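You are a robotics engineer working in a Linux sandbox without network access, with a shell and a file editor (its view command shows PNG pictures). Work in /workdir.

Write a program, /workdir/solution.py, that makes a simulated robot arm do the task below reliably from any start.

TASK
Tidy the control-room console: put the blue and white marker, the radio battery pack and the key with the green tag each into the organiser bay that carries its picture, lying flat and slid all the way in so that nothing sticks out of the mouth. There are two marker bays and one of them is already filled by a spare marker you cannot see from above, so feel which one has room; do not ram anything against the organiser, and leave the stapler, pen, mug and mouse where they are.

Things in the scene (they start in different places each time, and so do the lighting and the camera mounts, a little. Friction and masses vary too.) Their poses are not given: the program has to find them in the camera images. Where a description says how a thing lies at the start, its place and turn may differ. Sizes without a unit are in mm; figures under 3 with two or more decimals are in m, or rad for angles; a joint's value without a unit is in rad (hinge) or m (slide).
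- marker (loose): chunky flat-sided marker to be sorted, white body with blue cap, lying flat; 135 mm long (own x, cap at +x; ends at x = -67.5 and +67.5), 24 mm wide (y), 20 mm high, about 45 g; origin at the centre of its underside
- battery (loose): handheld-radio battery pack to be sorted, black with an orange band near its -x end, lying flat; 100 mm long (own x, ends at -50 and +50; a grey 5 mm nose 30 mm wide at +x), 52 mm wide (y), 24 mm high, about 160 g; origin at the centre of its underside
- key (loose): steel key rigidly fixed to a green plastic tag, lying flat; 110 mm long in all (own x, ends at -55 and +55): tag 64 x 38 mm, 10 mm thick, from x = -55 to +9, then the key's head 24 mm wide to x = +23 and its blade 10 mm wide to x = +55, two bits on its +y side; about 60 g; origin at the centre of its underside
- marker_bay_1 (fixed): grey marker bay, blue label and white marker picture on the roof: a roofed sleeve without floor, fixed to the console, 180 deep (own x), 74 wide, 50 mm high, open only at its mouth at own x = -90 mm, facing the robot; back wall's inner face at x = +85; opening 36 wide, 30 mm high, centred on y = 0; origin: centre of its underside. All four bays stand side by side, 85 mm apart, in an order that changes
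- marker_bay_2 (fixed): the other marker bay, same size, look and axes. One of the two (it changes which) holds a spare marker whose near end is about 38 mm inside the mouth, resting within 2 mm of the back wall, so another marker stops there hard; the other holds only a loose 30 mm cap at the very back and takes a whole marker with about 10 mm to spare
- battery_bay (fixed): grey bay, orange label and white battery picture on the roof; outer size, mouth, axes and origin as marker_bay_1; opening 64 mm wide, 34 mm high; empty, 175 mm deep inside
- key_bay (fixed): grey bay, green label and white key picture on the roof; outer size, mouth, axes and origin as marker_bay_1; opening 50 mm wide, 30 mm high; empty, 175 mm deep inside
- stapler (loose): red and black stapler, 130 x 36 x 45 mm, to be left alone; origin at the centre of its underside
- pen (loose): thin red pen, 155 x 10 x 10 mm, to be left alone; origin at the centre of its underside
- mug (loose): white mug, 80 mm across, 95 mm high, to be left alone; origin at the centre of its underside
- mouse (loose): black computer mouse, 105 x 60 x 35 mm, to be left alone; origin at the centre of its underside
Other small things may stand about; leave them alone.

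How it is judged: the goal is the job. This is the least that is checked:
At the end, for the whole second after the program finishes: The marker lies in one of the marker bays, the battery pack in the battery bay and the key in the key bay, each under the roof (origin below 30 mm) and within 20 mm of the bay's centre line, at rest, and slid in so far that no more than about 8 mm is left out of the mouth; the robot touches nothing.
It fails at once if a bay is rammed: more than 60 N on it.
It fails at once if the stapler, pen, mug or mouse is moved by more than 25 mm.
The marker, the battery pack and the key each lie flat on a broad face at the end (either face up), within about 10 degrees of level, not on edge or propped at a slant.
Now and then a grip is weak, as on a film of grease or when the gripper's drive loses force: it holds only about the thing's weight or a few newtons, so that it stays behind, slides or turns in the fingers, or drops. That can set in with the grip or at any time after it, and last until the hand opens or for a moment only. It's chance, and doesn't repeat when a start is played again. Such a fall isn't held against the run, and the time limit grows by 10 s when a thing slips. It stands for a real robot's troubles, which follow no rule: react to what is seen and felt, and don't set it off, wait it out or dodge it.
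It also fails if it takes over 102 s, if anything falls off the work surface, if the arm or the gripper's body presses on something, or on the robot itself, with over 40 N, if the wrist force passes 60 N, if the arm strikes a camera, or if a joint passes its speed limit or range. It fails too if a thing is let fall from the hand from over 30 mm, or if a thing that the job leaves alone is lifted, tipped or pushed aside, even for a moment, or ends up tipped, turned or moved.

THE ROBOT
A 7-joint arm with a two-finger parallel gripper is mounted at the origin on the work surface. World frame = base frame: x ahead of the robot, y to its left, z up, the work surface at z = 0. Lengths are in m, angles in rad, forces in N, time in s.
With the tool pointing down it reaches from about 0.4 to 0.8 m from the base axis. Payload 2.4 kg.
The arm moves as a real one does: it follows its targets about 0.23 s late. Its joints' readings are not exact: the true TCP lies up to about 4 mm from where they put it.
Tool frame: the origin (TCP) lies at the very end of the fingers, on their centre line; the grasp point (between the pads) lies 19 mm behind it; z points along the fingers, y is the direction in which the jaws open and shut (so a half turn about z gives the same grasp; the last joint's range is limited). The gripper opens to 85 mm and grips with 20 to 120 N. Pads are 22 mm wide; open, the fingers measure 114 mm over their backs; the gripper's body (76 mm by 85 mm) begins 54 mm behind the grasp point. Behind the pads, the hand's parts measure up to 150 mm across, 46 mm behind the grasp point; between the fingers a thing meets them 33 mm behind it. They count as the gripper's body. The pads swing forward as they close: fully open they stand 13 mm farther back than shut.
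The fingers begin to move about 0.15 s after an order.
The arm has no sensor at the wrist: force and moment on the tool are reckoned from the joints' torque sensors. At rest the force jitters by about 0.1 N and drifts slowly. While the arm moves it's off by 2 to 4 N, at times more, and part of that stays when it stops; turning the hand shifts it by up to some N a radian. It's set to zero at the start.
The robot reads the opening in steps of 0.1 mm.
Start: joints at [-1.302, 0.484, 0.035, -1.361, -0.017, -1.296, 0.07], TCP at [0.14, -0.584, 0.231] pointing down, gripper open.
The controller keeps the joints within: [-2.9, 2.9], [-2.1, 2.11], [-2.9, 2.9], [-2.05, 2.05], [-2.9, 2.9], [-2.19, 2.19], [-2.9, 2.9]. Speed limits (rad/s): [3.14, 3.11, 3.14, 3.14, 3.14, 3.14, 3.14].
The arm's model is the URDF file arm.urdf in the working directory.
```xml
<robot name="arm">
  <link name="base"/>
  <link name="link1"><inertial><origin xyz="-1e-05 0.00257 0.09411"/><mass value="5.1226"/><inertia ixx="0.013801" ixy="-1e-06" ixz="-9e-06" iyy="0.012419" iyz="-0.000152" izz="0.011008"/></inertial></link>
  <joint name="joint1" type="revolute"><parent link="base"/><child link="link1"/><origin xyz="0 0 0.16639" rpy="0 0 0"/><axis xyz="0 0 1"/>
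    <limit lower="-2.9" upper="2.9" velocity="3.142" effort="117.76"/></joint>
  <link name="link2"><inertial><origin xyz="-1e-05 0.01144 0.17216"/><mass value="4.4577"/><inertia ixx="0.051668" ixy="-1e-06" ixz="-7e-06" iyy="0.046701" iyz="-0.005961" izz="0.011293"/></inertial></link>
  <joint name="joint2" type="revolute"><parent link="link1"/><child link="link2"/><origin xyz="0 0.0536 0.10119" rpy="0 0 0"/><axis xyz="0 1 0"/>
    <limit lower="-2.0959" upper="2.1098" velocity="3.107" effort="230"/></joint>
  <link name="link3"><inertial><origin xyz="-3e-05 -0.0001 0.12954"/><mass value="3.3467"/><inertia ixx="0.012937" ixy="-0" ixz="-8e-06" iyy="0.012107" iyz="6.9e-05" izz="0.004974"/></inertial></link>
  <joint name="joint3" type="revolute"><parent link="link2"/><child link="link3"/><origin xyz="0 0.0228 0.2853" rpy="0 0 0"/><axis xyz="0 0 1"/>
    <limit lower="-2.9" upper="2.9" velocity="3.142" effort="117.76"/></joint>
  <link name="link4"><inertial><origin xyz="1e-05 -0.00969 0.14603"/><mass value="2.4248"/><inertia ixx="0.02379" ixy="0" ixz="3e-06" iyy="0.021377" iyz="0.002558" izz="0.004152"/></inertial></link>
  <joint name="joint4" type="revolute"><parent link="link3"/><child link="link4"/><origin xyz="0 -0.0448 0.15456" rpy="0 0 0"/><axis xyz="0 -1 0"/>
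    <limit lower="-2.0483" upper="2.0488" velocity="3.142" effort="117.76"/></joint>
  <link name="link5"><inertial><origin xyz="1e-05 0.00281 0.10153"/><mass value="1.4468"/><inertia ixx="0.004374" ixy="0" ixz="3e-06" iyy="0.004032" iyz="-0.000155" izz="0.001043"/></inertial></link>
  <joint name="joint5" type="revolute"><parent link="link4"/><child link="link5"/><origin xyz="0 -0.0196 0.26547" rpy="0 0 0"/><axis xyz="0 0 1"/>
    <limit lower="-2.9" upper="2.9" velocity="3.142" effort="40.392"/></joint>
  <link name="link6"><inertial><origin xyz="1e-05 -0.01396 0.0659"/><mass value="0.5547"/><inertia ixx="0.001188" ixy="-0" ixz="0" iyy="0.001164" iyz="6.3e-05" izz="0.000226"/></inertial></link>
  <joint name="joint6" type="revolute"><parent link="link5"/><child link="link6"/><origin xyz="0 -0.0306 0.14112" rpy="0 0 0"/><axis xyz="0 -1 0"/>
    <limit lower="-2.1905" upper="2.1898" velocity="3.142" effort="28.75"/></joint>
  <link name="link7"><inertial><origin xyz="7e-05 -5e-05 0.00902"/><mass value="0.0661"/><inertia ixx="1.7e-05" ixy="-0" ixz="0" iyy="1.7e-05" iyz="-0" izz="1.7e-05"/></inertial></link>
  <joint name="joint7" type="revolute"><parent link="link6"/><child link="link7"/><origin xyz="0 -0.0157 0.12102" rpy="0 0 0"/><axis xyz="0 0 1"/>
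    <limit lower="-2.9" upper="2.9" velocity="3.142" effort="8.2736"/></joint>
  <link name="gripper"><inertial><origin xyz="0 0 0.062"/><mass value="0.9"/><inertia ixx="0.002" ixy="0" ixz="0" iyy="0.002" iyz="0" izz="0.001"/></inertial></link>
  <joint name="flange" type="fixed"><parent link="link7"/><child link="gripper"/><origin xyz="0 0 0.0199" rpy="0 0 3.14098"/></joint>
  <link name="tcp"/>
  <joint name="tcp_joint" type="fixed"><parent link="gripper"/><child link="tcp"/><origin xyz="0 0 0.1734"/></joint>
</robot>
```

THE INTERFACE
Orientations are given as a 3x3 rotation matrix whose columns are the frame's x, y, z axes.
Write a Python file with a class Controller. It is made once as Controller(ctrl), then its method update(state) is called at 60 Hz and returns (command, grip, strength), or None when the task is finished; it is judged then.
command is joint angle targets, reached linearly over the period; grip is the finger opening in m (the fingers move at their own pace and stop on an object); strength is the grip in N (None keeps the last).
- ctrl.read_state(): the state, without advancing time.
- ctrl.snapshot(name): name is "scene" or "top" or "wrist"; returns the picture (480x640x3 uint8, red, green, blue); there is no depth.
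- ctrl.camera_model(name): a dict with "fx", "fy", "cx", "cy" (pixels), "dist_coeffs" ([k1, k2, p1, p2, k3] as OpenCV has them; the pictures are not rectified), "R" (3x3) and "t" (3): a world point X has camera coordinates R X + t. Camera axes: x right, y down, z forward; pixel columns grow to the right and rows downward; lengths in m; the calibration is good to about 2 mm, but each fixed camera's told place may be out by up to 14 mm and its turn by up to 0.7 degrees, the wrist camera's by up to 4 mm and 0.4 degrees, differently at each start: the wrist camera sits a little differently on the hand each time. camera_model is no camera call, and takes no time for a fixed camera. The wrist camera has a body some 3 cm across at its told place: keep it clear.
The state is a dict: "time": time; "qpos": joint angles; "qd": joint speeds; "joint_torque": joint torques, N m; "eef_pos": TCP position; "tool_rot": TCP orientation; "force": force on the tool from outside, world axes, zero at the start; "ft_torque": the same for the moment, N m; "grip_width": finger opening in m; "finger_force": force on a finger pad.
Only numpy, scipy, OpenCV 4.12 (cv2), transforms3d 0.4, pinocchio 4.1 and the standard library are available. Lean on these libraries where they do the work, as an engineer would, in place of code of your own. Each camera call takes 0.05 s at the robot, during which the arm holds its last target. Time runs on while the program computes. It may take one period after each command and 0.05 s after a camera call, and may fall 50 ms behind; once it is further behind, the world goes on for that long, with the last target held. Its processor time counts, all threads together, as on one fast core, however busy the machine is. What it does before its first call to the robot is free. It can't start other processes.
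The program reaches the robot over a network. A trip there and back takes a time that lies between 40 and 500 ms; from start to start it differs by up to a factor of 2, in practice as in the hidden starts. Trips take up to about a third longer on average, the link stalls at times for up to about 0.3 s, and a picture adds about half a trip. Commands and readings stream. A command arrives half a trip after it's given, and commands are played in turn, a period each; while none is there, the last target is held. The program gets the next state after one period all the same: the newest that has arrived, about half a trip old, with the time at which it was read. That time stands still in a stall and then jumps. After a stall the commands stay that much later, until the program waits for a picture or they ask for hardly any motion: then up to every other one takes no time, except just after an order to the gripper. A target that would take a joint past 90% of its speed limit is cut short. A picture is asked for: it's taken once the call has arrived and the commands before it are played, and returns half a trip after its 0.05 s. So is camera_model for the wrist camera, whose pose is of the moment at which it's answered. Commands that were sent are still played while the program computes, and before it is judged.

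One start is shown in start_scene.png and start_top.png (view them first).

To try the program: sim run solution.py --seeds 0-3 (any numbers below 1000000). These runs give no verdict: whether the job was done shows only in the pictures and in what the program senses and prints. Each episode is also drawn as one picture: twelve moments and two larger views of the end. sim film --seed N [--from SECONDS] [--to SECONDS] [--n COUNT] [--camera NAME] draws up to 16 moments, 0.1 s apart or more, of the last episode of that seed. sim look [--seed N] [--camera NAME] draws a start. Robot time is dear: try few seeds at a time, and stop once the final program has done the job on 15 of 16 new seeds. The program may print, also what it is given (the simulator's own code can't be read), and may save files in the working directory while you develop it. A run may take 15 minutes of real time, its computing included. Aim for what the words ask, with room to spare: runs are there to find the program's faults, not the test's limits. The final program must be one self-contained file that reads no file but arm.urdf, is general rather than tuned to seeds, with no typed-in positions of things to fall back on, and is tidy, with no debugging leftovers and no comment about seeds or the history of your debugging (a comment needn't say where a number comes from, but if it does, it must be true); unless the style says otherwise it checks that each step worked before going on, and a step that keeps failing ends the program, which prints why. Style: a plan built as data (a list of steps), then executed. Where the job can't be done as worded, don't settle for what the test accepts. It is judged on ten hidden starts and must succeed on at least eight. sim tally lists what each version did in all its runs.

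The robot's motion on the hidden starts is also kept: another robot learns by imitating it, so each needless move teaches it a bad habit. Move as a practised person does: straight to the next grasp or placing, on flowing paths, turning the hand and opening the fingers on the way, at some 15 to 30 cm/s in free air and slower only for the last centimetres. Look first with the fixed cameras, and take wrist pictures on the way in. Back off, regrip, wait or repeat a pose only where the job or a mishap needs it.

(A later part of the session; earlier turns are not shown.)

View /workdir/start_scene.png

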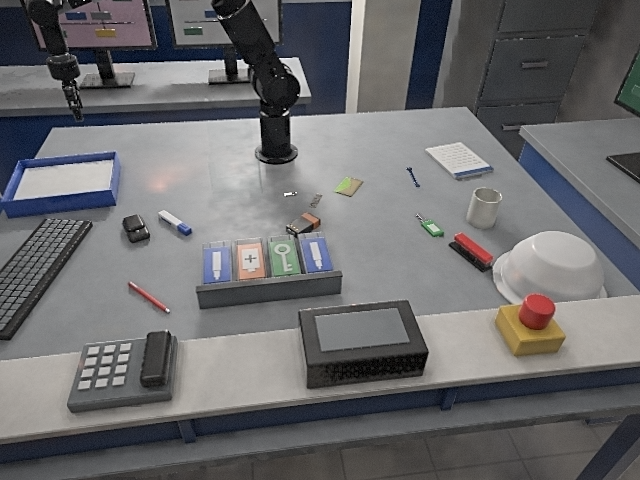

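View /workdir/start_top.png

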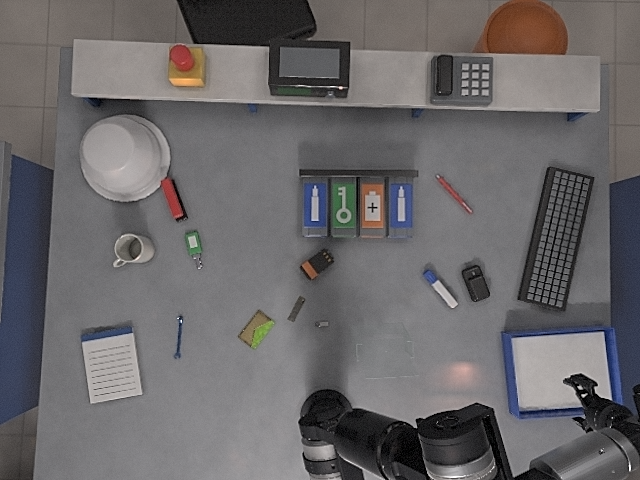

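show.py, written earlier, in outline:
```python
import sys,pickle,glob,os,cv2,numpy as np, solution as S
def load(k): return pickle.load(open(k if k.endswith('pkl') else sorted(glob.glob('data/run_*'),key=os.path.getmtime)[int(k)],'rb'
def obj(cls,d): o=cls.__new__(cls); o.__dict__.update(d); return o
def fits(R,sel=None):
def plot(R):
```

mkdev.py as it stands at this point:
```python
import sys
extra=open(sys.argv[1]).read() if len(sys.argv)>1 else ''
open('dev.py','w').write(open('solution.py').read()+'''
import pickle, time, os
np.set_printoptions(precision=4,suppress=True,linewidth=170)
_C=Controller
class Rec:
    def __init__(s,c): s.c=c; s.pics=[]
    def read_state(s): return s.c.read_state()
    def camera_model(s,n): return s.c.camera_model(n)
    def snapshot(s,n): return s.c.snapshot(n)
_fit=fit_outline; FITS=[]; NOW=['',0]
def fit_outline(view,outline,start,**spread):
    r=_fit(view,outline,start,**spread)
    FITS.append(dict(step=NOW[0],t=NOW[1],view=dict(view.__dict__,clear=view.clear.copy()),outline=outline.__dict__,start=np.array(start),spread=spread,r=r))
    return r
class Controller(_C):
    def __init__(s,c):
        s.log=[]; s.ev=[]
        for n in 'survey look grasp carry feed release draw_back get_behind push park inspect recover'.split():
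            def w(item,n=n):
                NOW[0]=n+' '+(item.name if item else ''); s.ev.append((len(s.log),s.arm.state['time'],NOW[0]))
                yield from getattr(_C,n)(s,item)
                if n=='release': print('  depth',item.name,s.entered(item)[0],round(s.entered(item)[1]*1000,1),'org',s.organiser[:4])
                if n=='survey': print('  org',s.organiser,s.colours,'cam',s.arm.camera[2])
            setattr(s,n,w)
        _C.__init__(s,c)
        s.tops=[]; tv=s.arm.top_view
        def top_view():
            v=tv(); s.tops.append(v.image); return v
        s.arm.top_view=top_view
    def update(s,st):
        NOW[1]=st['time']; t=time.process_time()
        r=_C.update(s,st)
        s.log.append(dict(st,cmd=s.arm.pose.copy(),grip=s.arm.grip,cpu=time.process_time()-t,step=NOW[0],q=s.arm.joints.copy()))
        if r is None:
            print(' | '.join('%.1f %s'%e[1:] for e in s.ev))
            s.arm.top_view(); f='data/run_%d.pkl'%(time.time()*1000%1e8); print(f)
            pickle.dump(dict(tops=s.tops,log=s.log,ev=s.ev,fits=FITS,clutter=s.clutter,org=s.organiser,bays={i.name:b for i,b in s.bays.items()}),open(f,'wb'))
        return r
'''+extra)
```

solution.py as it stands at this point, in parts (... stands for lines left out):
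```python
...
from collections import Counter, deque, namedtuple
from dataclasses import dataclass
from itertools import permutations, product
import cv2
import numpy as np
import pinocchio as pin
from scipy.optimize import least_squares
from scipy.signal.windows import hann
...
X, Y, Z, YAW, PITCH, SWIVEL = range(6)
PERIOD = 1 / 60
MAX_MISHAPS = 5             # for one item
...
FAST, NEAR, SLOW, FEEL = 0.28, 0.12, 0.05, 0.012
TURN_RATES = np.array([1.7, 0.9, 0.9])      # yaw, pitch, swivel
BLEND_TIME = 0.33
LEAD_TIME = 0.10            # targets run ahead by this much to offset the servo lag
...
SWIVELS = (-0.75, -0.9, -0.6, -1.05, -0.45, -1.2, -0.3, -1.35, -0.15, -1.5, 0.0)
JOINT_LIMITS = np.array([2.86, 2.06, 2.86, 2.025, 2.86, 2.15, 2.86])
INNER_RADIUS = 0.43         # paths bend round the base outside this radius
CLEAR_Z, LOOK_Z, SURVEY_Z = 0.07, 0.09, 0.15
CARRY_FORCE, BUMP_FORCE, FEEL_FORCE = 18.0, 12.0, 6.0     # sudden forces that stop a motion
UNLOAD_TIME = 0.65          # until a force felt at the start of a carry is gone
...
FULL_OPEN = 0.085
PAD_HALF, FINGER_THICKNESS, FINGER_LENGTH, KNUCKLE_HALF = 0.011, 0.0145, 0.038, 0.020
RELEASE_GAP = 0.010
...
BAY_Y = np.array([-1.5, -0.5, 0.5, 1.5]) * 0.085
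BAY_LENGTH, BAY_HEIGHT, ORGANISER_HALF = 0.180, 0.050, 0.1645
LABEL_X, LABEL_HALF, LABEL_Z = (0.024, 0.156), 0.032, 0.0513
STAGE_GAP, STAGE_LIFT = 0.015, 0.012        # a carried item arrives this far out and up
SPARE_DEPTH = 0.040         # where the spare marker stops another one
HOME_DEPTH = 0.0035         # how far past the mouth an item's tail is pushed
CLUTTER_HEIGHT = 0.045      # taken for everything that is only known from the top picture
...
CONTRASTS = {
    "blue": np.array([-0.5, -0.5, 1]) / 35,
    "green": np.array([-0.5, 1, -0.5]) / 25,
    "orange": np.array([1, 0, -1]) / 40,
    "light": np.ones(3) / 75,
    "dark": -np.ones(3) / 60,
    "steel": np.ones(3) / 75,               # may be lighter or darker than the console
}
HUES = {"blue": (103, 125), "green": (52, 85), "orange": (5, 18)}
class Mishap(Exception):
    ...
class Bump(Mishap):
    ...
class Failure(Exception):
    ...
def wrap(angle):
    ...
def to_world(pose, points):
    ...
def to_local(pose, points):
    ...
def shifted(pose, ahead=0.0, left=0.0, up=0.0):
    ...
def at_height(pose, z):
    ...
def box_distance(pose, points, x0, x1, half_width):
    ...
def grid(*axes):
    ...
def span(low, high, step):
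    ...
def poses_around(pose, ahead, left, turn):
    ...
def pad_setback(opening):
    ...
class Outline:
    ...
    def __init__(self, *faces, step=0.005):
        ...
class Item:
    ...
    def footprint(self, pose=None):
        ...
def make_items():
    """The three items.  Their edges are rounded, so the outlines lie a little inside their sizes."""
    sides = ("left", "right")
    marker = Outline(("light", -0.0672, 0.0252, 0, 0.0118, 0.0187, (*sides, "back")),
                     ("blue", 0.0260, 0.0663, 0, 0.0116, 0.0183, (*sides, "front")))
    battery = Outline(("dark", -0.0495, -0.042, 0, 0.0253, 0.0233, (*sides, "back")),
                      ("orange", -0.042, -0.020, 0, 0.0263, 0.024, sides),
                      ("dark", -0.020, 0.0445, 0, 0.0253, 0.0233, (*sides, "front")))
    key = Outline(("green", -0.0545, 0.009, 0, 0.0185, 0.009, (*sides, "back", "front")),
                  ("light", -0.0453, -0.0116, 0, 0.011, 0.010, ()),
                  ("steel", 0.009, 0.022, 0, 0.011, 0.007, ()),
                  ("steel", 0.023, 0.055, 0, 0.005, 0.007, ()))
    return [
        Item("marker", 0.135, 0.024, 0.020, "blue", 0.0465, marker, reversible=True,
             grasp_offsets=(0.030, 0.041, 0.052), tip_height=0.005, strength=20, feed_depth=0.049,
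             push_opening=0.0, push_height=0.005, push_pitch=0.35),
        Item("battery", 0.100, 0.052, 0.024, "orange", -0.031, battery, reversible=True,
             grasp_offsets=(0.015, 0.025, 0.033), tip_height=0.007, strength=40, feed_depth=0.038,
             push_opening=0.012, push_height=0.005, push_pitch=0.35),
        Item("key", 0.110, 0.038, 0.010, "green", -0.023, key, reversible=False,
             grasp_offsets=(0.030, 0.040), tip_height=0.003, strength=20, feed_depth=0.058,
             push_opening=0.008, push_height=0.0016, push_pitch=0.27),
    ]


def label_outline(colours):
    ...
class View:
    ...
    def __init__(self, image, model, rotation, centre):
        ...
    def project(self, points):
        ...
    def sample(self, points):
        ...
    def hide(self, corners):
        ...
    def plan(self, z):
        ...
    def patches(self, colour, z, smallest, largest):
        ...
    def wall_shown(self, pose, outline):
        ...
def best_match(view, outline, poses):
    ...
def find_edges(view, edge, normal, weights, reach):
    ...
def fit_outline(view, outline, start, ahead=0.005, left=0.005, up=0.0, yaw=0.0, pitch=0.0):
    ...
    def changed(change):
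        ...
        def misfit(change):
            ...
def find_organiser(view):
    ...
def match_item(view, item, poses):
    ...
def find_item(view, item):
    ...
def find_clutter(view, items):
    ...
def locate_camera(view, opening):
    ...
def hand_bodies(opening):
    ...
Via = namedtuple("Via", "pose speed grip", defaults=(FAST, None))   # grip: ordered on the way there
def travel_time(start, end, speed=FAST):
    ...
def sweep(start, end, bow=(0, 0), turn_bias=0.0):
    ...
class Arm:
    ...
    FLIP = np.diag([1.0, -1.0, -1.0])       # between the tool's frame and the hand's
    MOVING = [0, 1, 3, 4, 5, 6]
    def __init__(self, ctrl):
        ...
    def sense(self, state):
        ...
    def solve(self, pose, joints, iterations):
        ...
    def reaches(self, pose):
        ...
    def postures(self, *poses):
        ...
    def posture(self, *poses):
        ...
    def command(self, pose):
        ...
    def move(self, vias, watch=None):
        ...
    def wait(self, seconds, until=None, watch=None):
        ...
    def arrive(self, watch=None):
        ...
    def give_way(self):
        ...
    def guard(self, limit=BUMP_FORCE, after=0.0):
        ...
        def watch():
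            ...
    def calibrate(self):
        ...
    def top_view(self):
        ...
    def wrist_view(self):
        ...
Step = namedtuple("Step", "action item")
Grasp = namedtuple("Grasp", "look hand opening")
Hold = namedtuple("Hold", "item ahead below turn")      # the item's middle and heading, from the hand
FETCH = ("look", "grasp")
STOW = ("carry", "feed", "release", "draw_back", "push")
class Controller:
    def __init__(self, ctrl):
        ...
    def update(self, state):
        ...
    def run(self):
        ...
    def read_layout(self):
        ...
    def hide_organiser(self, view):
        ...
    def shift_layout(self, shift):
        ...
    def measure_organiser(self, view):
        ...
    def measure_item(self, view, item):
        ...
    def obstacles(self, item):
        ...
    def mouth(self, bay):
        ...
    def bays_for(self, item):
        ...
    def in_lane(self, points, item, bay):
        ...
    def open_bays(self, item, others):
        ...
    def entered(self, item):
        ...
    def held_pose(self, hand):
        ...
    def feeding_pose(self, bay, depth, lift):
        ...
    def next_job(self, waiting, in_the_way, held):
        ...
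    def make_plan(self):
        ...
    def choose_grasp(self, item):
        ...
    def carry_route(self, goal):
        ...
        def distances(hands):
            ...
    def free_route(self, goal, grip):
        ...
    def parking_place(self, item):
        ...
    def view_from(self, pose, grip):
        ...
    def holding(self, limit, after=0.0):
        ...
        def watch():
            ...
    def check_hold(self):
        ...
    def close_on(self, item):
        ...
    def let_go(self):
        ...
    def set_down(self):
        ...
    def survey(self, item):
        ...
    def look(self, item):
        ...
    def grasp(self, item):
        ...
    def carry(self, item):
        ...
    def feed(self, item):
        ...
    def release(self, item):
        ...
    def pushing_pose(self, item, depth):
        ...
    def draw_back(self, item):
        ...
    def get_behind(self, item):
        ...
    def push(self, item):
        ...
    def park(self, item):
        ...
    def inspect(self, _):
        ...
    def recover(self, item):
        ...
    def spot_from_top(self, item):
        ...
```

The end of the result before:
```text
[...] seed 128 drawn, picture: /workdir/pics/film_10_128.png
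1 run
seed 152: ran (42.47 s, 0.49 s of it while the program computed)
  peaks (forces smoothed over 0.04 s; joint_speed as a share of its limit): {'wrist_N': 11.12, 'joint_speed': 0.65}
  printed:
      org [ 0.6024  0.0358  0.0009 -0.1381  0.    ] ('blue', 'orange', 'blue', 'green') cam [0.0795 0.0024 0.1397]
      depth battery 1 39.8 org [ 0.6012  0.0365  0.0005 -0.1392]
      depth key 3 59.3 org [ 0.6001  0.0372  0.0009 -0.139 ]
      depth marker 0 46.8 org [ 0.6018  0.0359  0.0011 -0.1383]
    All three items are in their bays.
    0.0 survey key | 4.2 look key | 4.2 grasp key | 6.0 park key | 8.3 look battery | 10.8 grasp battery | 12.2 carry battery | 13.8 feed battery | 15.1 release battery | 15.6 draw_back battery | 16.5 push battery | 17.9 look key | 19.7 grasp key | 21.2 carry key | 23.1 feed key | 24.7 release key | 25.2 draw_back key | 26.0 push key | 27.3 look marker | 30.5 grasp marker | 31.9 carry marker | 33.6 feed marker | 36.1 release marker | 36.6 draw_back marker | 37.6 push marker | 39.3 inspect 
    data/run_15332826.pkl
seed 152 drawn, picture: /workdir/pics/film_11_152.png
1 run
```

```bash
cd /workdir; python3 show.py data/run_15284975.pkl 0 1 2 3 4 5 | head -20; python3 - <<'E'
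from show import *
R=load('data/run_15284975.pkl')
for l in R['log']:
    if l['step'] in('feed marker',) and 8.6<l['time']<9.6 or l['step']=='carry marker' and 9.4<l['time']<10.2: print(round(l['time'],3),l['step'],l['cmd'][:3],l['eef_pos'],l['force'].round(1))
E
cat > ends.py <<'E'
from show import *
out=[]
for fn in sorted(glob.glob('data/run_*'),key=os.path.getmtime)[-int(sys.argv[1]):]:
    R=load(fn); a,b=R['tops'][0].astype(float),R['tops'][-1].astype(float)
    d=np.clip(128+2*(b-a),0,255).astype(np.uint8); out.append(d[120:390,90:540])
while len(out)%4: out.append(out[0]*0)
cv2.imwrite('pics/c.png',np.vstack([np.hstack(out[i:i+4]) for i in range(0,len(out),4)])[...,::-1])
E
python3 ends.py 4
```

View /workdir/pics/b.png

View /workdir/pics/a.png

View /workdir/pics/c.png

```text
0 survey marker 3.9 [ 0.5735 -0.0033  0.      0.02    0.    ] [ 0.0014  0.0015  0.     -0.0103  0.    ]
1 survey marker 3.9 [ 0.501  -0.0571  0.     -1.7279  0.    ] [ 0.0004 -0.001   0.      0.0192  0.    ]
2 carry marker 7.4 [ 0.4919 -0.1306  0.0121 -0.0042  0.    ] [-0.0001 -0.0003  0.     -0.0058  0.0071]
3 carry marker 11.4 [0.4897 0.1227 0.0123 0.0115 0.    ] [-0.0002 -0.0001 -0.0002 -0.0074  0.008 ]
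4 release marker 14.6 [ 0.5749 -0.0018  0.      0.0097  0.    ] [-0.0022  0.0002  0.0011  0.0023  0.    ]
5 release marker 14.6 [0.5543 0.1254 0.0012 0.0097 0.    ] [0.0878 0.0013 0.     0.     0.    ]
6 look battery 19.1 [ 0.5259  0.26    0.0012 -1.835   0.    ] [-0.0015  0.0002  0.      0.0027  0.    ]
7 carry battery 22.1 [0.506  0.0399 0.0132 3.1592 0.    ] [ 0.0003 -0.0002 -0.0014 -0.0099 -0.0261]
8 release battery 24.0 [ 0.5726 -0.0016  0.0012  0.0119  0.    ] [ 0.0002 -0.0003 -0.0006 -0.0014  0.    ]
9 release battery 24.0 [0.5592 0.0403 0.0005 3.1531 0.    ] [0.0666 0.0009 0.     0.     0.    ]
10 look key 29.7 [ 0.5943 -0.3156  0.0005  2.7704  0.    ] [-0.002  -0.0001  0.     -0.0485  0.    ]
11 carry key 34.0 [ 0.5016 -0.0464  0.0121 -0.0049  0.    ] [ 0.0006  0.0002 -0.0006  0.01    0.0034]
12 release key 36.3 [ 0.5728 -0.0019  0.0005  0.0106  0.    ] [ 0.0005 -0.0001  0.0001 -0.001   0.    ]
13 release key 36.3 [ 0.5753 -0.0444  0.0007  0.0106  0.    ] [0.057  0.0005 0.     0.     0.    ]
[('survey marker', 0.356), ('grasp marker', 0.066), ('grasp battery', 0.059)]
8.617 feed marker [ 0.5118 -0.13    0.0069] [ 0.4974 -0.1303  0.0075] [-4.  -0.4 -1.1]
8.633 feed marker [ 0.512  -0.13    0.0069] [ 0.4986 -0.1303  0.0075] [-3.8 -1.1 -0.9]
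8.65 feed marker [ 0.5122 -0.13    0.0069] [ 0.4999 -0.1303  0.0074] [-3.6 -1.  -1.2]
8.65 feed marker [ 0.5124 -0.13    0.0069] [ 0.4999 -0.1303  0.0074] [-3.6 -1.  -1.2]
8.667 feed marker [ 0.5126 -0.13    0.0069] [ 0.5011 -0.1303  0.0074] [-3.9 -1.3 -1.1]
8.7 feed marker [ 0.5128 -0.13    0.0069] [ 0.5034 -0.1303  0.0073] [-3.5 -1.2 -1.1]
8.708 feed marker [ 0.513  -0.13    0.0069] [ 0.504  -0.1303  0.0073] [-3.5 -1.5 -1.3]
8.725 feed marker [ 0.5132 -0.13    0.0069] [ 0.5051 -0.1303  0.0072] [-3.2 -1.2 -1.3]
8.75 feed marker [ 0.5134 -0.1299  0.0069] [ 0.5065 -0.1303  0.0072] [-3.2 -1.4 -1. ]
8.767 feed marker [ 0.5136 -0.1299  0.0069] [ 0.5074 -0.1303  0.0071] [-3.5 -1.5 -0.8]
8.783 feed marker [ 0.5138 -0.1299  0.0069] [ 0.5081 -0.1303  0.0071] [-3.5 -1.3 -1. ]
8.8 feed marker [ 0.514  -0.1299  0.0069] [ 0.5088 -0.1303  0.007 ] [-3.3 -1.4 -0.7]
8.817 feed marker [ 0.5142 -0.1299  0.0069] [ 0.5094 -0.1303  0.007 ] [-3.  -1.5 -0.3]
8.833 feed marker [ 0.5144 -0.1299  0.0069] [ 0.5098 -0.1303  0.007 ] [-3.2 -1.5 -0.5]
8.85 feed marker [ 0.5146 -0.1299  0.0069] [ 0.5102 -0.1303  0.0069] [-3.3 -1.4 -0.5]
8.867 feed marker [ 0.5148 -0.1299  0.0068] [ 0.5106 -0.1302  0.0069] [-3.4 -1.4 -0.4]
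8.883 feed marker [ 0.515  -0.1299  0.0068] [ 0.5109 -0.1302  0.0069] [-3.5 -1.3 -0.4]
8.892 feed marker [ 0.5152 -0.1299  0.0068] [ 0.511  -0.1302  0.0069] [-3.5 -1.3 -0.2]
8.917 feed marker [ 0.5154 -0.1299  0.0068] [ 0.5114 -0.1302  0.0069] [-3.6 -1.2 -0.2]
8.933 feed marker [ 0.5156 -0.1299  0.0068] [ 0.5116 -0.1302  0.0069] [-3.7 -1.2 -0.2]
8.95 feed marker [ 0.5158 -0.1299  0.0068] [ 0.5119 -0.1302  0.0069] [-3.7 -1.1 -0.3]
8.958 feed marker [ 0.516  -0.1299  0.0068] [ 0.512  -0.1302  0.0069] [-3.7 -0.9 -0.5]
8.975 feed marker [ 0.5162 -0.1299  0.0068] [ 0.5122 -0.1301  0.0069] [-4.  -1.1 -0.7]
8.992 feed marker [ 0.5164 -0.1299  0.0068] [ 0.5125 -0.1301  0.0069] [-4.1 -1.2 -0.3]
9.008 feed marker [ 0.5166 -0.1299  0.0068] [ 0.5127 -0.1301  0.0069] [-4.1 -1.5 -0.3]
9.033 feed marker [ 0.5168 -0.1299  0.0068] [ 0.5131 -0.1301  0.007 ] [-4.  -1.5 -0.2]
9.05 feed marker [ 0.517  -0.1299  0.0068] [ 0.5133 -0.1301  0.007 ] [-4.1 -1.6 -0.3]
9.067 feed marker [ 0.5172 -0.1299  0.0068] [ 0.5136 -0.1301  0.007 ] [-4.1 -1.3 -0.2]
9.083 feed marker [ 0.5174 -0.1299  0.0068] [ 0.5138 -0.13    0.007 ] [-3.9 -1.4 -0.4]
9.1 feed marker [ 0.5176 -0.1299  0.0068] [ 0.514 -0.13   0.007] [-4.  -1.4 -0.5]
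9.117 feed marker [ 0.5178 -0.1299  0.0068] [ 0.5143 -0.13    0.007 ] [-4.3 -1.2 -0.6]
9.133 feed marker [ 0.518  -0.1299  0.0068] [ 0.5145 -0.13    0.007 ] [-4.2 -1.1 -0.9]
9.15 feed marker [ 0.5182 -0.1299  0.0067] [ 0.5147 -0.13    0.007 ] [-4.3 -0.9 -0.8]
9.167 feed marker [ 0.5184 -0.1299  0.0067] [ 0.5149 -0.13    0.007 ] [-4.1 -1.  -0.9]
9.183 feed marker [ 0.5186 -0.1299  0.0067] [ 0.5152 -0.13    0.007 ] [-4.1 -1.  -1.2]
9.192 feed marker [ 0.5188 -0.1299  0.0067] [ 0.5153 -0.13    0.007 ] [-4.3 -1.1 -1.3]
9.208 feed marker [ 0.519  -0.1299  0.0067] [ 0.5155 -0.13    0.007 ] [-4.5 -0.9 -1.4]
9.233 feed marker [ 0.5192 -0.1299  0.0067] [ 0.5158 -0.13    0.007 ] [-4.5 -0.7 -1.1]
9.25 feed marker [ 0.5194 -0.1299  0.0067] [ 0.5159 -0.13    0.0069] [-4.5 -0.7 -1.2]
9.267 feed marker [ 0.5196 -0.1299  0.0067] [ 0.5161 -0.13    0.0069] [-4.5 -0.9 -1.6]
9.283 feed marker [ 0.5198 -0.1299  0.0067] [ 0.5163 -0.13    0.0069] [-4.5 -0.6 -1.5]
9.3 feed marker [ 0.52   -0.1299  0.0067] [ 0.5166 -0.13    0.0069] [-4.5 -0.5 -1.3]
9.317 feed marker [ 0.5202 -0.1299  0.0067] [ 0.5167 -0.13    0.0069] [-4.3 -0.2 -1.1]
9.333 feed marker [ 0.5204 -0.1299  0.0067] [ 0.5169 -0.13    0.0069] [-4.3 -0.2 -1.1]
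9.35 feed marker [ 0.5206 -0.1299  0.0067] [ 0.5172 -0.13    0.0069] [-4.3 -0.2 -0.9]
9.358 feed marker [ 0.5208 -0.1299  0.0067] [ 0.5173 -0.13    0.0069] [-4.2 -0.1 -0.9]
9.375 feed marker [ 0.521  -0.1299  0.0067] [ 0.5174 -0.13    0.0068] [-6.5 -0.3 -0.1]
9.392 feed marker [ 0.5212 -0.1299  0.0067] [ 0.5174 -0.1299  0.0068] [-7.3 -0.6 -0.3]
9.4 feed marker [ 0.5214 -0.1299  0.0067] [ 0.5174 -0.1299  0.0068] [-7.2 -0.7 -0.2]
9.417 feed marker [ 0.5216 -0.1299  0.0066] [ 0.5174 -0.1299  0.0067] [-7.6 -0.4  0.2]
9.45 feed marker [ 0.5218 -0.1299  0.0066] [ 0.5174 -0.1298  0.0066] [-8.8 -0.7  0.4]
9.467 feed marker [ 0.522  -0.1299  0.0066] [ 0.5174 -0.1298  0.0065] [-9.3 -0.6  0.4]
9.483 feed marker [ 0.5222 -0.1299  0.0066] [ 0.5174 -0.1298  0.0065] [-9.9 -0.9  0.3]
9.5 carry marker [ 0.5174 -0.1298  0.0064] [ 0.5174 -0.1298  0.0064] [-10.6  -1.    0.8]
9.517 carry marker [ 0.5174 -0.1298  0.0064] [ 0.5174 -0.1297  0.0064] [-11.   -0.8   0.7]
9.533 carry marker [ 0.5174 -0.1298  0.0064] [ 0.5174 -0.1297  0.0063] [-11.5  -0.9   0.9]
9.55 carry marker [ 0.5174 -0.1298  0.0064] [ 0.5174 -0.1297  0.0063] [-12.1  -0.9   1.1]
9.567 carry marker [ 0.5174 -0.1298  0.0064] [ 0.5174 -0.1297  0.0062] [-12.4  -0.8   1.1]
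9.583 carry marker [ 0.5173 -0.1298  0.0064] [ 0.5174 -0.1296  0.0061] [-13.4  -1.    1.3]
9.6 carry marker [ 0.5172 -0.1298  0.0064] [ 0.5174 -0.1296  0.0061] [-13.9  -1.1   1.1]
9.617 carry marker [ 0.517  -0.1298  0.0064] [ 0.5174 -0.1296  0.006 ] [-13.8  -1.4   1. ]
9.625 carry marker [ 0.5167 -0.1298  0.0065] [ 0.5174 -0.1296  0.006 ] [-14.9  -1.    1.5]
9.625 carry marker [ 0.5162 -0.1298  0.0065] [ 0.5174 -0.1296  0.006 ] [-14.9  -1.    1.5]
9.625 carry marker [ 0.5154 -0.1298  0.0065] [ 0.5174 -0.1296  0.006 ] [-14.9  -1.    1.5]
9.625 carry marker [ 0.5145 -0.1298  0.0065] [ 0.5174 -0.1296  0.006 ] [-14.9  -1.    1.5]
9.7 carry marker [ 0.5133 -0.1298  0.0066] [ 0.5175 -0.1296  0.0058] [-15.3  -0.9   1.4]
9.708 carry marker [ 0.512  -0.1298  0.0066] [ 0.5175 -0.1296  0.0058] [-15.2  -0.7   1.9]
9.725 carry marker [ 0.5104 -0.1298  0.0067] [ 0.5175 -0.1296  0.0057] [-15.3  -0.5   2.6]
9.75 carry marker [ 0.5087 -0.1299  0.0068] [ 0.5175 -0.1296  0.0058] [-15.3  -0.6   2.3]
9.767 carry marker [ 0.5069 -0.1299  0.0068] [ 0.5175 -0.1296  0.0057] [-14.   -0.4   3. ]
9.783 carry marker [ 0.505  -0.1299  0.0069] [ 0.5175 -0.1296  0.0057] [-12.7   0.    3. ]
9.792 carry marker [ 0.503  -0.1299  0.007 ] [ 0.5175 -0.1297  0.0057] [-11.9  -0.3   1.7]
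9.808 carry marker [ 0.501  -0.1299  0.007 ] [ 0.5175 -0.1298  0.0057] [-11.3   0.8   2.2]
9.833 carry marker [ 0.499  -0.13    0.0071] [ 0.5175 -0.13    0.0057] [-9.7  0.4  1.6]
9.85 carry marker [ 0.497  -0.13    0.0072] [ 0.5175 -0.1301  0.0057] [-8.2  0.4  0.8]
9.867 carry marker [ 0.495  -0.13    0.0073] [ 0.5175 -0.1303  0.0057] [-7.4 -0.1 -0.2]
9.883 carry marker [ 0.493  -0.13    0.0073] [ 0.5175 -0.1305  0.0057] [-6.2 -0.3 -0.5]
9.9 carry marker [ 0.491  -0.13    0.0074] [ 0.5174 -0.1307  0.0057] [-5.1  0.  -0.7]
9.917 carry marker [ 0.489  -0.13    0.0075] [ 0.5174 -0.1308  0.0057] [-3.9 -0.1 -1.3]
9.925 carry marker [ 0.487  -0.1301  0.0076] [ 0.5173 -0.1309  0.0058] [-3.3 -0.2 -1.2]
9.942 carry marker [ 0.485  -0.1301  0.0076] [ 0.5172 -0.131   0.0058] [-2.5 -0.4 -0.9]
9.95 carry marker [ 0.483  -0.1301  0.0077] [ 0.517  -0.1311  0.0059] [-2.9 -0.3 -1.1]
9.967 carry marker [ 0.481  -0.1301  0.0078] [ 0.5165 -0.1312  0.0059] [-2.6 -0.1 -0.7]
9.992 carry marker [ 0.479  -0.1301  0.0079] [ 0.5152 -0.1312  0.006 ] [-2.9 -0.3 -0.8]
10.008 carry marker [ 0.477  -0.1302  0.0079] [ 0.514  -0.1312  0.0061] [-2.6 -0.9 -1.5]
10.033 carry marker [ 0.4751 -0.1302  0.0081] [ 0.5118 -0.1311  0.0062] [-2.9 -0.4 -1.8]
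10.05 carry marker [ 0.4732 -0.1302  0.0083] [ 0.5101 -0.1311  0.0063] [-2.8 -0.8 -0.9]
10.067 carry marker [ 0.4714 -0.1302  0.0085] [ 0.5084 -0.131   0.0064] [-2.2 -0.8 -1.4]
10.083 carry marker [ 0.4698 -0.1302  0.009 ] [ 0.5065 -0.1309  0.0065] [-2.2 -0.7 -1. ]
10.1 carry marker [ 0.4683 -0.1302  0.0095] [ 0.5046 -0.1308  0.0066] [-3.  -0.9 -1.8]
10.117 carry marker [ 0.4669 -0.13    0.0102] [ 0.5026 -0.1307  0.0067] [-2.8 -1.3 -1.5]
10.125 carry marker [ 0.4657 -0.1296  0.0111] [ 0.5016 -0.1307  0.0067] [-3.  -1.6 -1.5]
10.142 carry marker [ 0.4645 -0.129   0.012 ] [ 0.4997 -0.1306  0.0068] [-2.9 -1.9 -1.2]
10.158 carry marker [ 0.4634 -0.128   0.0131] [ 0.4977 -0.1305  0.007 ] [-3.2 -2.6 -1.7]
10.175 carry marker [ 0.4622 -0.1266  0.0141] [ 0.4958 -0.1304  0.0071] [-2.6 -2.3 -1.4]
10.192 carry marker [ 0.461  -0.1247  0.0151] [ 0.4939 -0.1303  0.0072] [-2.2 -2.1 -1.2]
```

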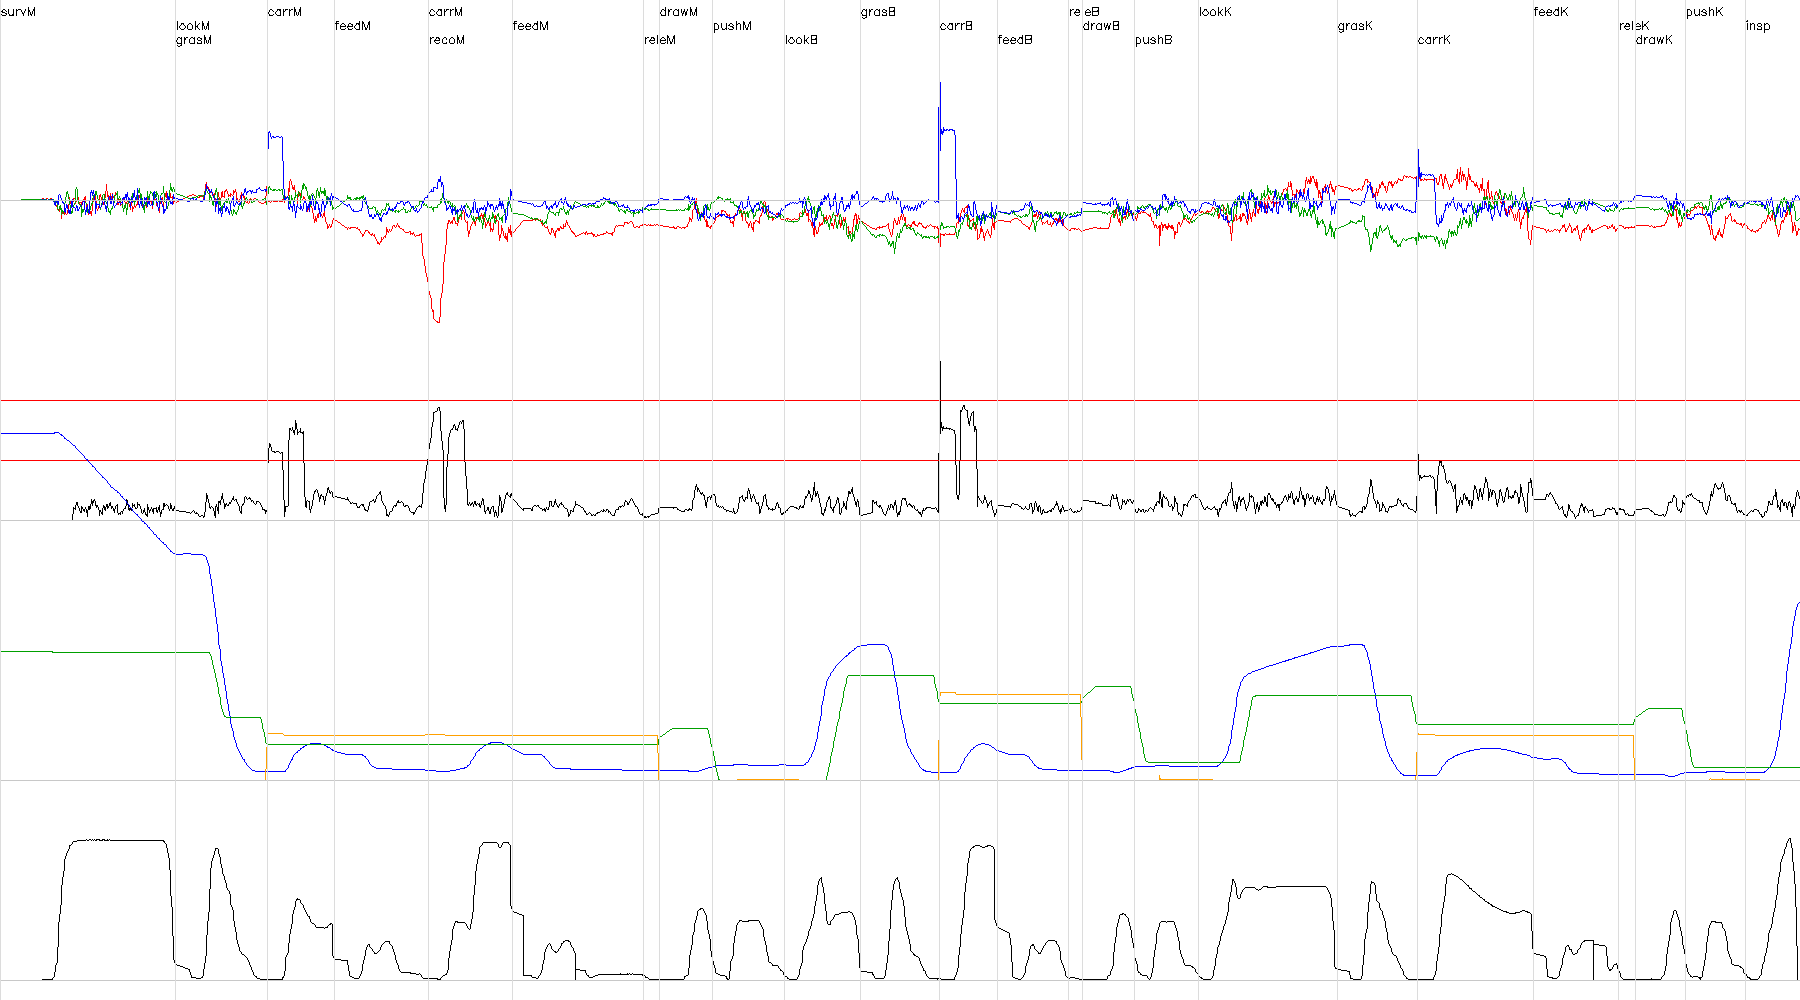

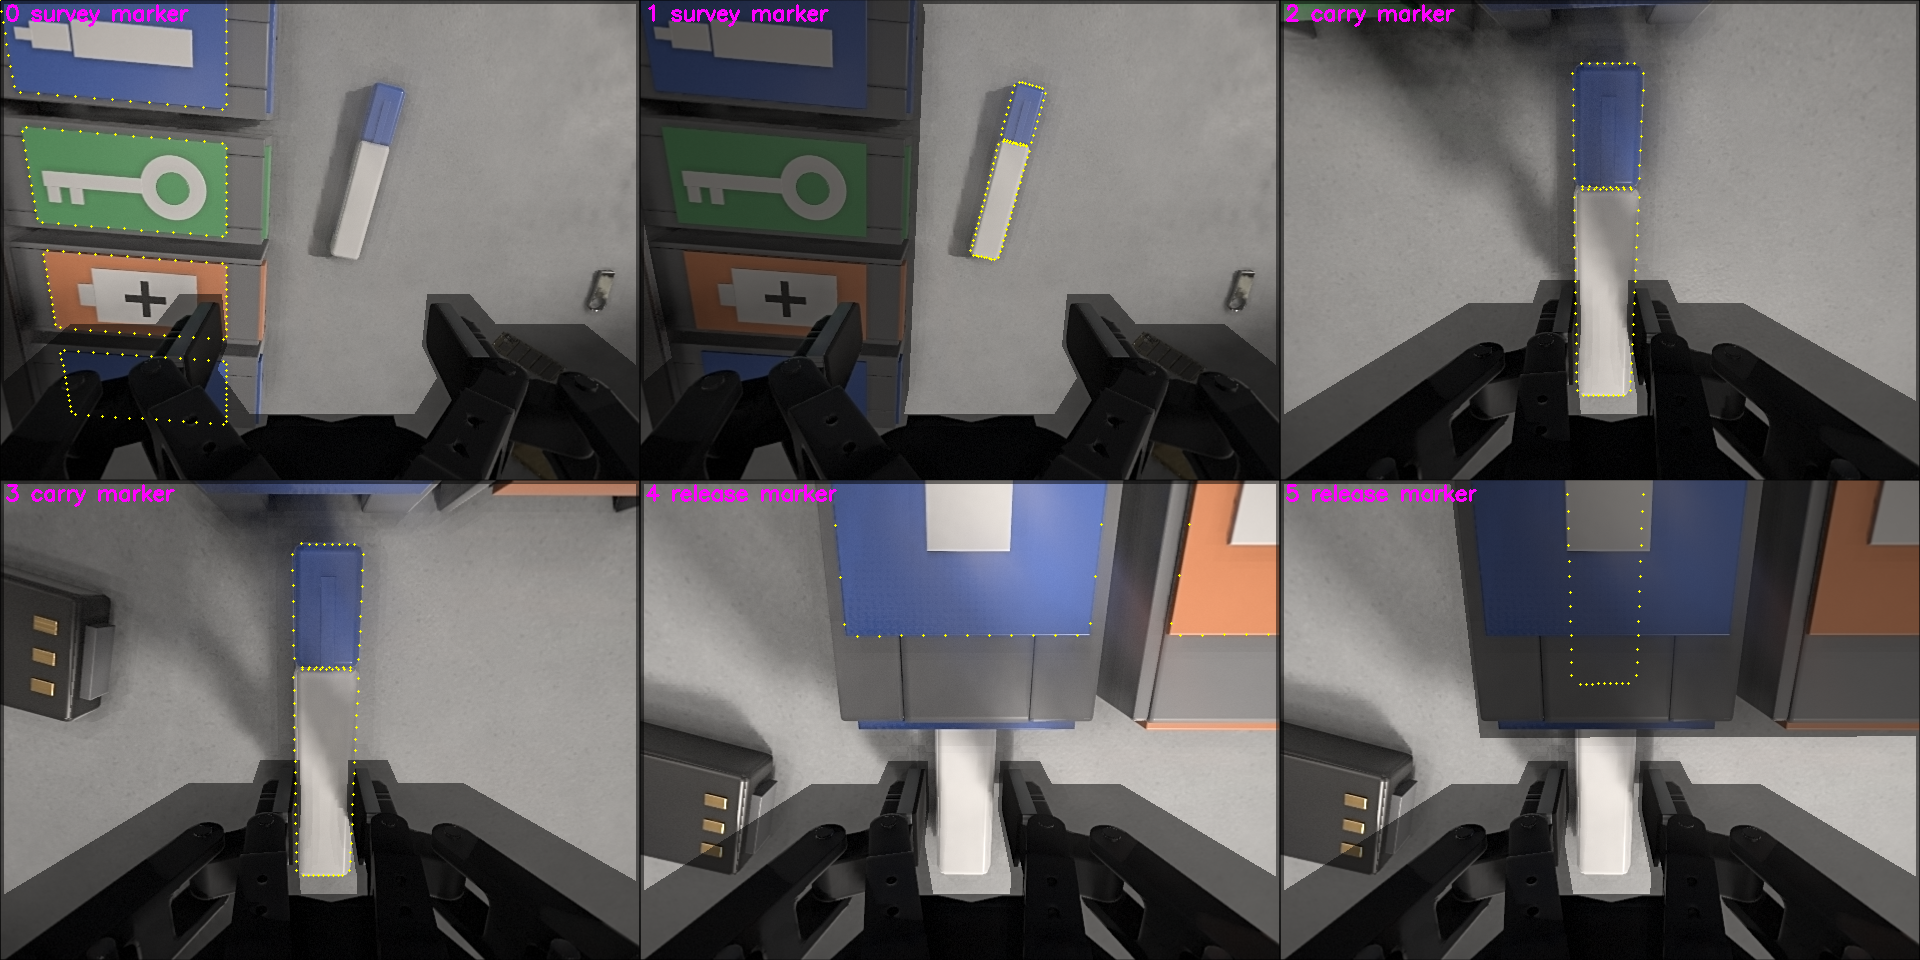

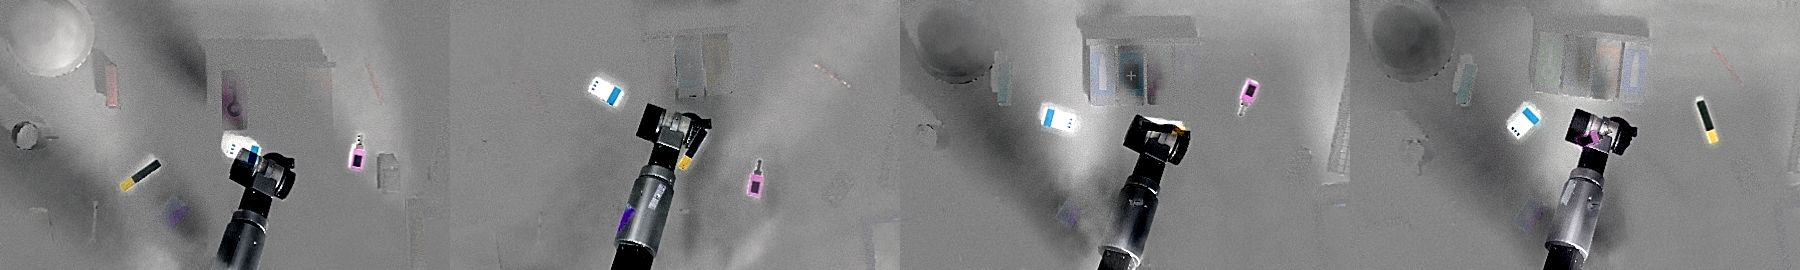

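```bash
cd /workdir; sed -i 's/feed_depth=0.049/feed_depth=0.050/' solution.py; sed -i 's/spread=spread,r=r)/spread=spread,r=None if r is None else r.copy())/' mkdev.py
cat > x_fault.py <<'E'
_D=Controller
class Controller(_D):
    def update(s,st):
        r=_D.update(s,st)
        if r is None: return r
        q,g,f=r; s.__dict__.setdefault('done',{}); n=len(s.log); step=NOW[0]; since=(n-s.ev[-1][0])/60
        for k,(name,cond,extra,dur) in enumerate(FAULTS):
            it=[i for i in s.items if i.name==name.split()[1]][0]
            if k not in s.done and step==name and cond(s,it,since): s.done[k]=n; print('  inject',name,st['time'])
            if k in s.done and n-s.done[k]<dur*60: g=it.width+extra
        return q,g,f
E
(cat x_fault.py; echo "FAULTS=[('carry marker',lambda s,i,t:t>0.45,0.004,0.2),('carry battery',lambda s,i,t:t>0.0,0.004,0.45),('carry key',lambda s,i,t:t>0.9,0.001,0.1)]") > x1.py
(cat x_fault.py; cat <<'E'
FAULTS=[('feed marker',lambda s,i,t:s.entered(i)[1]>0.0365,0.001,1.6),('feed battery',lambda s,i,t:t>0.3,0.002,0.5)]
_pp=_C.push; FIRST=[1]
def push(s,item):
    global HOME_DEPTH
    if item.name=='key' and FIRST: FIRST.pop(); HOME_DEPTH=-0.008
    yield from _pp(s,item)
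    HOME_DEPTH=0.0035
_C.push=push
E
) > x2.py
python3 mkdev.py x1.py; sim run dev.py --seeds 5; python3 mkdev.py x2.py; sim run dev.py --seeds 6
```

```text
seed 5: ran (50.3 s, 0.48 s of it while the program computed)
  peaks (forces smoothed over 0.04 s; joint_speed as a share of its limit): {'wrist_N': 39.27, 'joint_speed': 0.61}
  printed:
      org [ 0.5798  0.1577  0.0014 -0.0652  0.    ] ('blue', 'green', 'blue', 'orange') cam [0.0783 0.0019 0.1442]
      inject carry marker 6.8167
    carry marker: it slipped out of the fingers
      depth marker 0 51.0 org [ 0.5795  0.1568  0.0011 -0.0655]
      inject carry key 21.9333
    carry key: it slipped out of the fingers
      depth key 1 58.4 org [ 0.5786  0.1572  0.0004 -0.0646]
      inject carry battery 35.175
    carry battery: it has moved in the fingers
      depth battery 3 39.6 org [ 0.5775  0.1577  0.0006 -0.063 ]
    All three items are in their bays.
    0.0 survey marker | 4.5 look marker | 4.5 grasp marker | 6.4 carry marker | 7.4 recover marker | 8.5 look marker | 8.5 grasp marker | 10.3 carry marker | 11.5 feed marker | 14.1 release marker | 14.6 draw_back marker | 15.5 push marker | 17.2 look key | 19.6 grasp key | 21.1 carry key | 22.4 recover key | 23.7 look key | 23.7 grasp key | 25.2 carry key | 26.3 feed key | 27.9 release key | 28.4 draw_back key | 29.3 push key | 30.6 look battery | 33.6 grasp battery | 35.2 carry battery | 39.2 recover battery | 40.4 look battery | 40.4 grasp battery | 42.0 carry battery | 43.0 feed battery | 44.3 release battery | 44.8 draw_back battery | 45.7 push battery | 47.1 inspect 
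    data/run_15427334.pkl
seed 5 drawn, picture: /workdir/pics/film_12_5.png
1 run
seed 6: ran (58.1 s, 0.7 s of it while the program computed)
  peaks (forces smoothed over 0.04 s; joint_speed as a share of its limit): {'wrist_N': 10.62, 'joint_speed': 0.68}
  printed:
      org [ 0.6232 -0.0113  0.0014  0.1294  0.    ] ('green', 'blue', 'orange', 'blue') cam [0.0812 0.0022 0.1394]
      inject feed marker 9.9833
    feed marker: this bay is taken
    carry marker: it slipped out of the fingers
      depth marker 1 50.9 org [ 0.6224 -0.0125  0.0003  0.1299]
      inject feed battery 28.35
    feed battery: the hand met 13 N
      depth battery 2 38.3 org [ 0.6224 -0.0123  0.0002  0.1303]
      depth key 0 58.3 org [ 0.622  -0.0126 -0.0001  0.1302]
    inspect key: it sticks out of the mouth
    Giving up: the key is nowhere to be seen.
    0.0 survey marker | 4.6 look marker | 4.6 grasp marker | 6.5 carry marker | 8.5 feed marker | 10.2 recover marker | 10.2 carry marker | 12.0 recover marker | 13.2 look marker | 13.2 grasp marker | 15.3 carry marker | 17.2 feed marker | 19.8 release marker | 20.4 draw_back marker | 21.3 push marker | 22.9 look battery | 24.8 grasp battery | 26.3 carry battery | 28.1 feed battery | 32.0 recover battery | 33.1 look battery | 33.1 grasp battery | 34.7 carry battery | 35.5 feed battery | 36.7 release battery | 37.2 draw_back battery | 38.1 push battery | 39.5 look key | 42.1 grasp key | 43.8 carry key | 46.1 feed key | 47.6 release key | 48.2 draw_back key | 49.0 push key | 50.2 inspect  | 51.7 recover key
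    data/run_15494979.pkl
seed 6 drawn, picture: /workdir/pics/film_13_6.png
1 run
```

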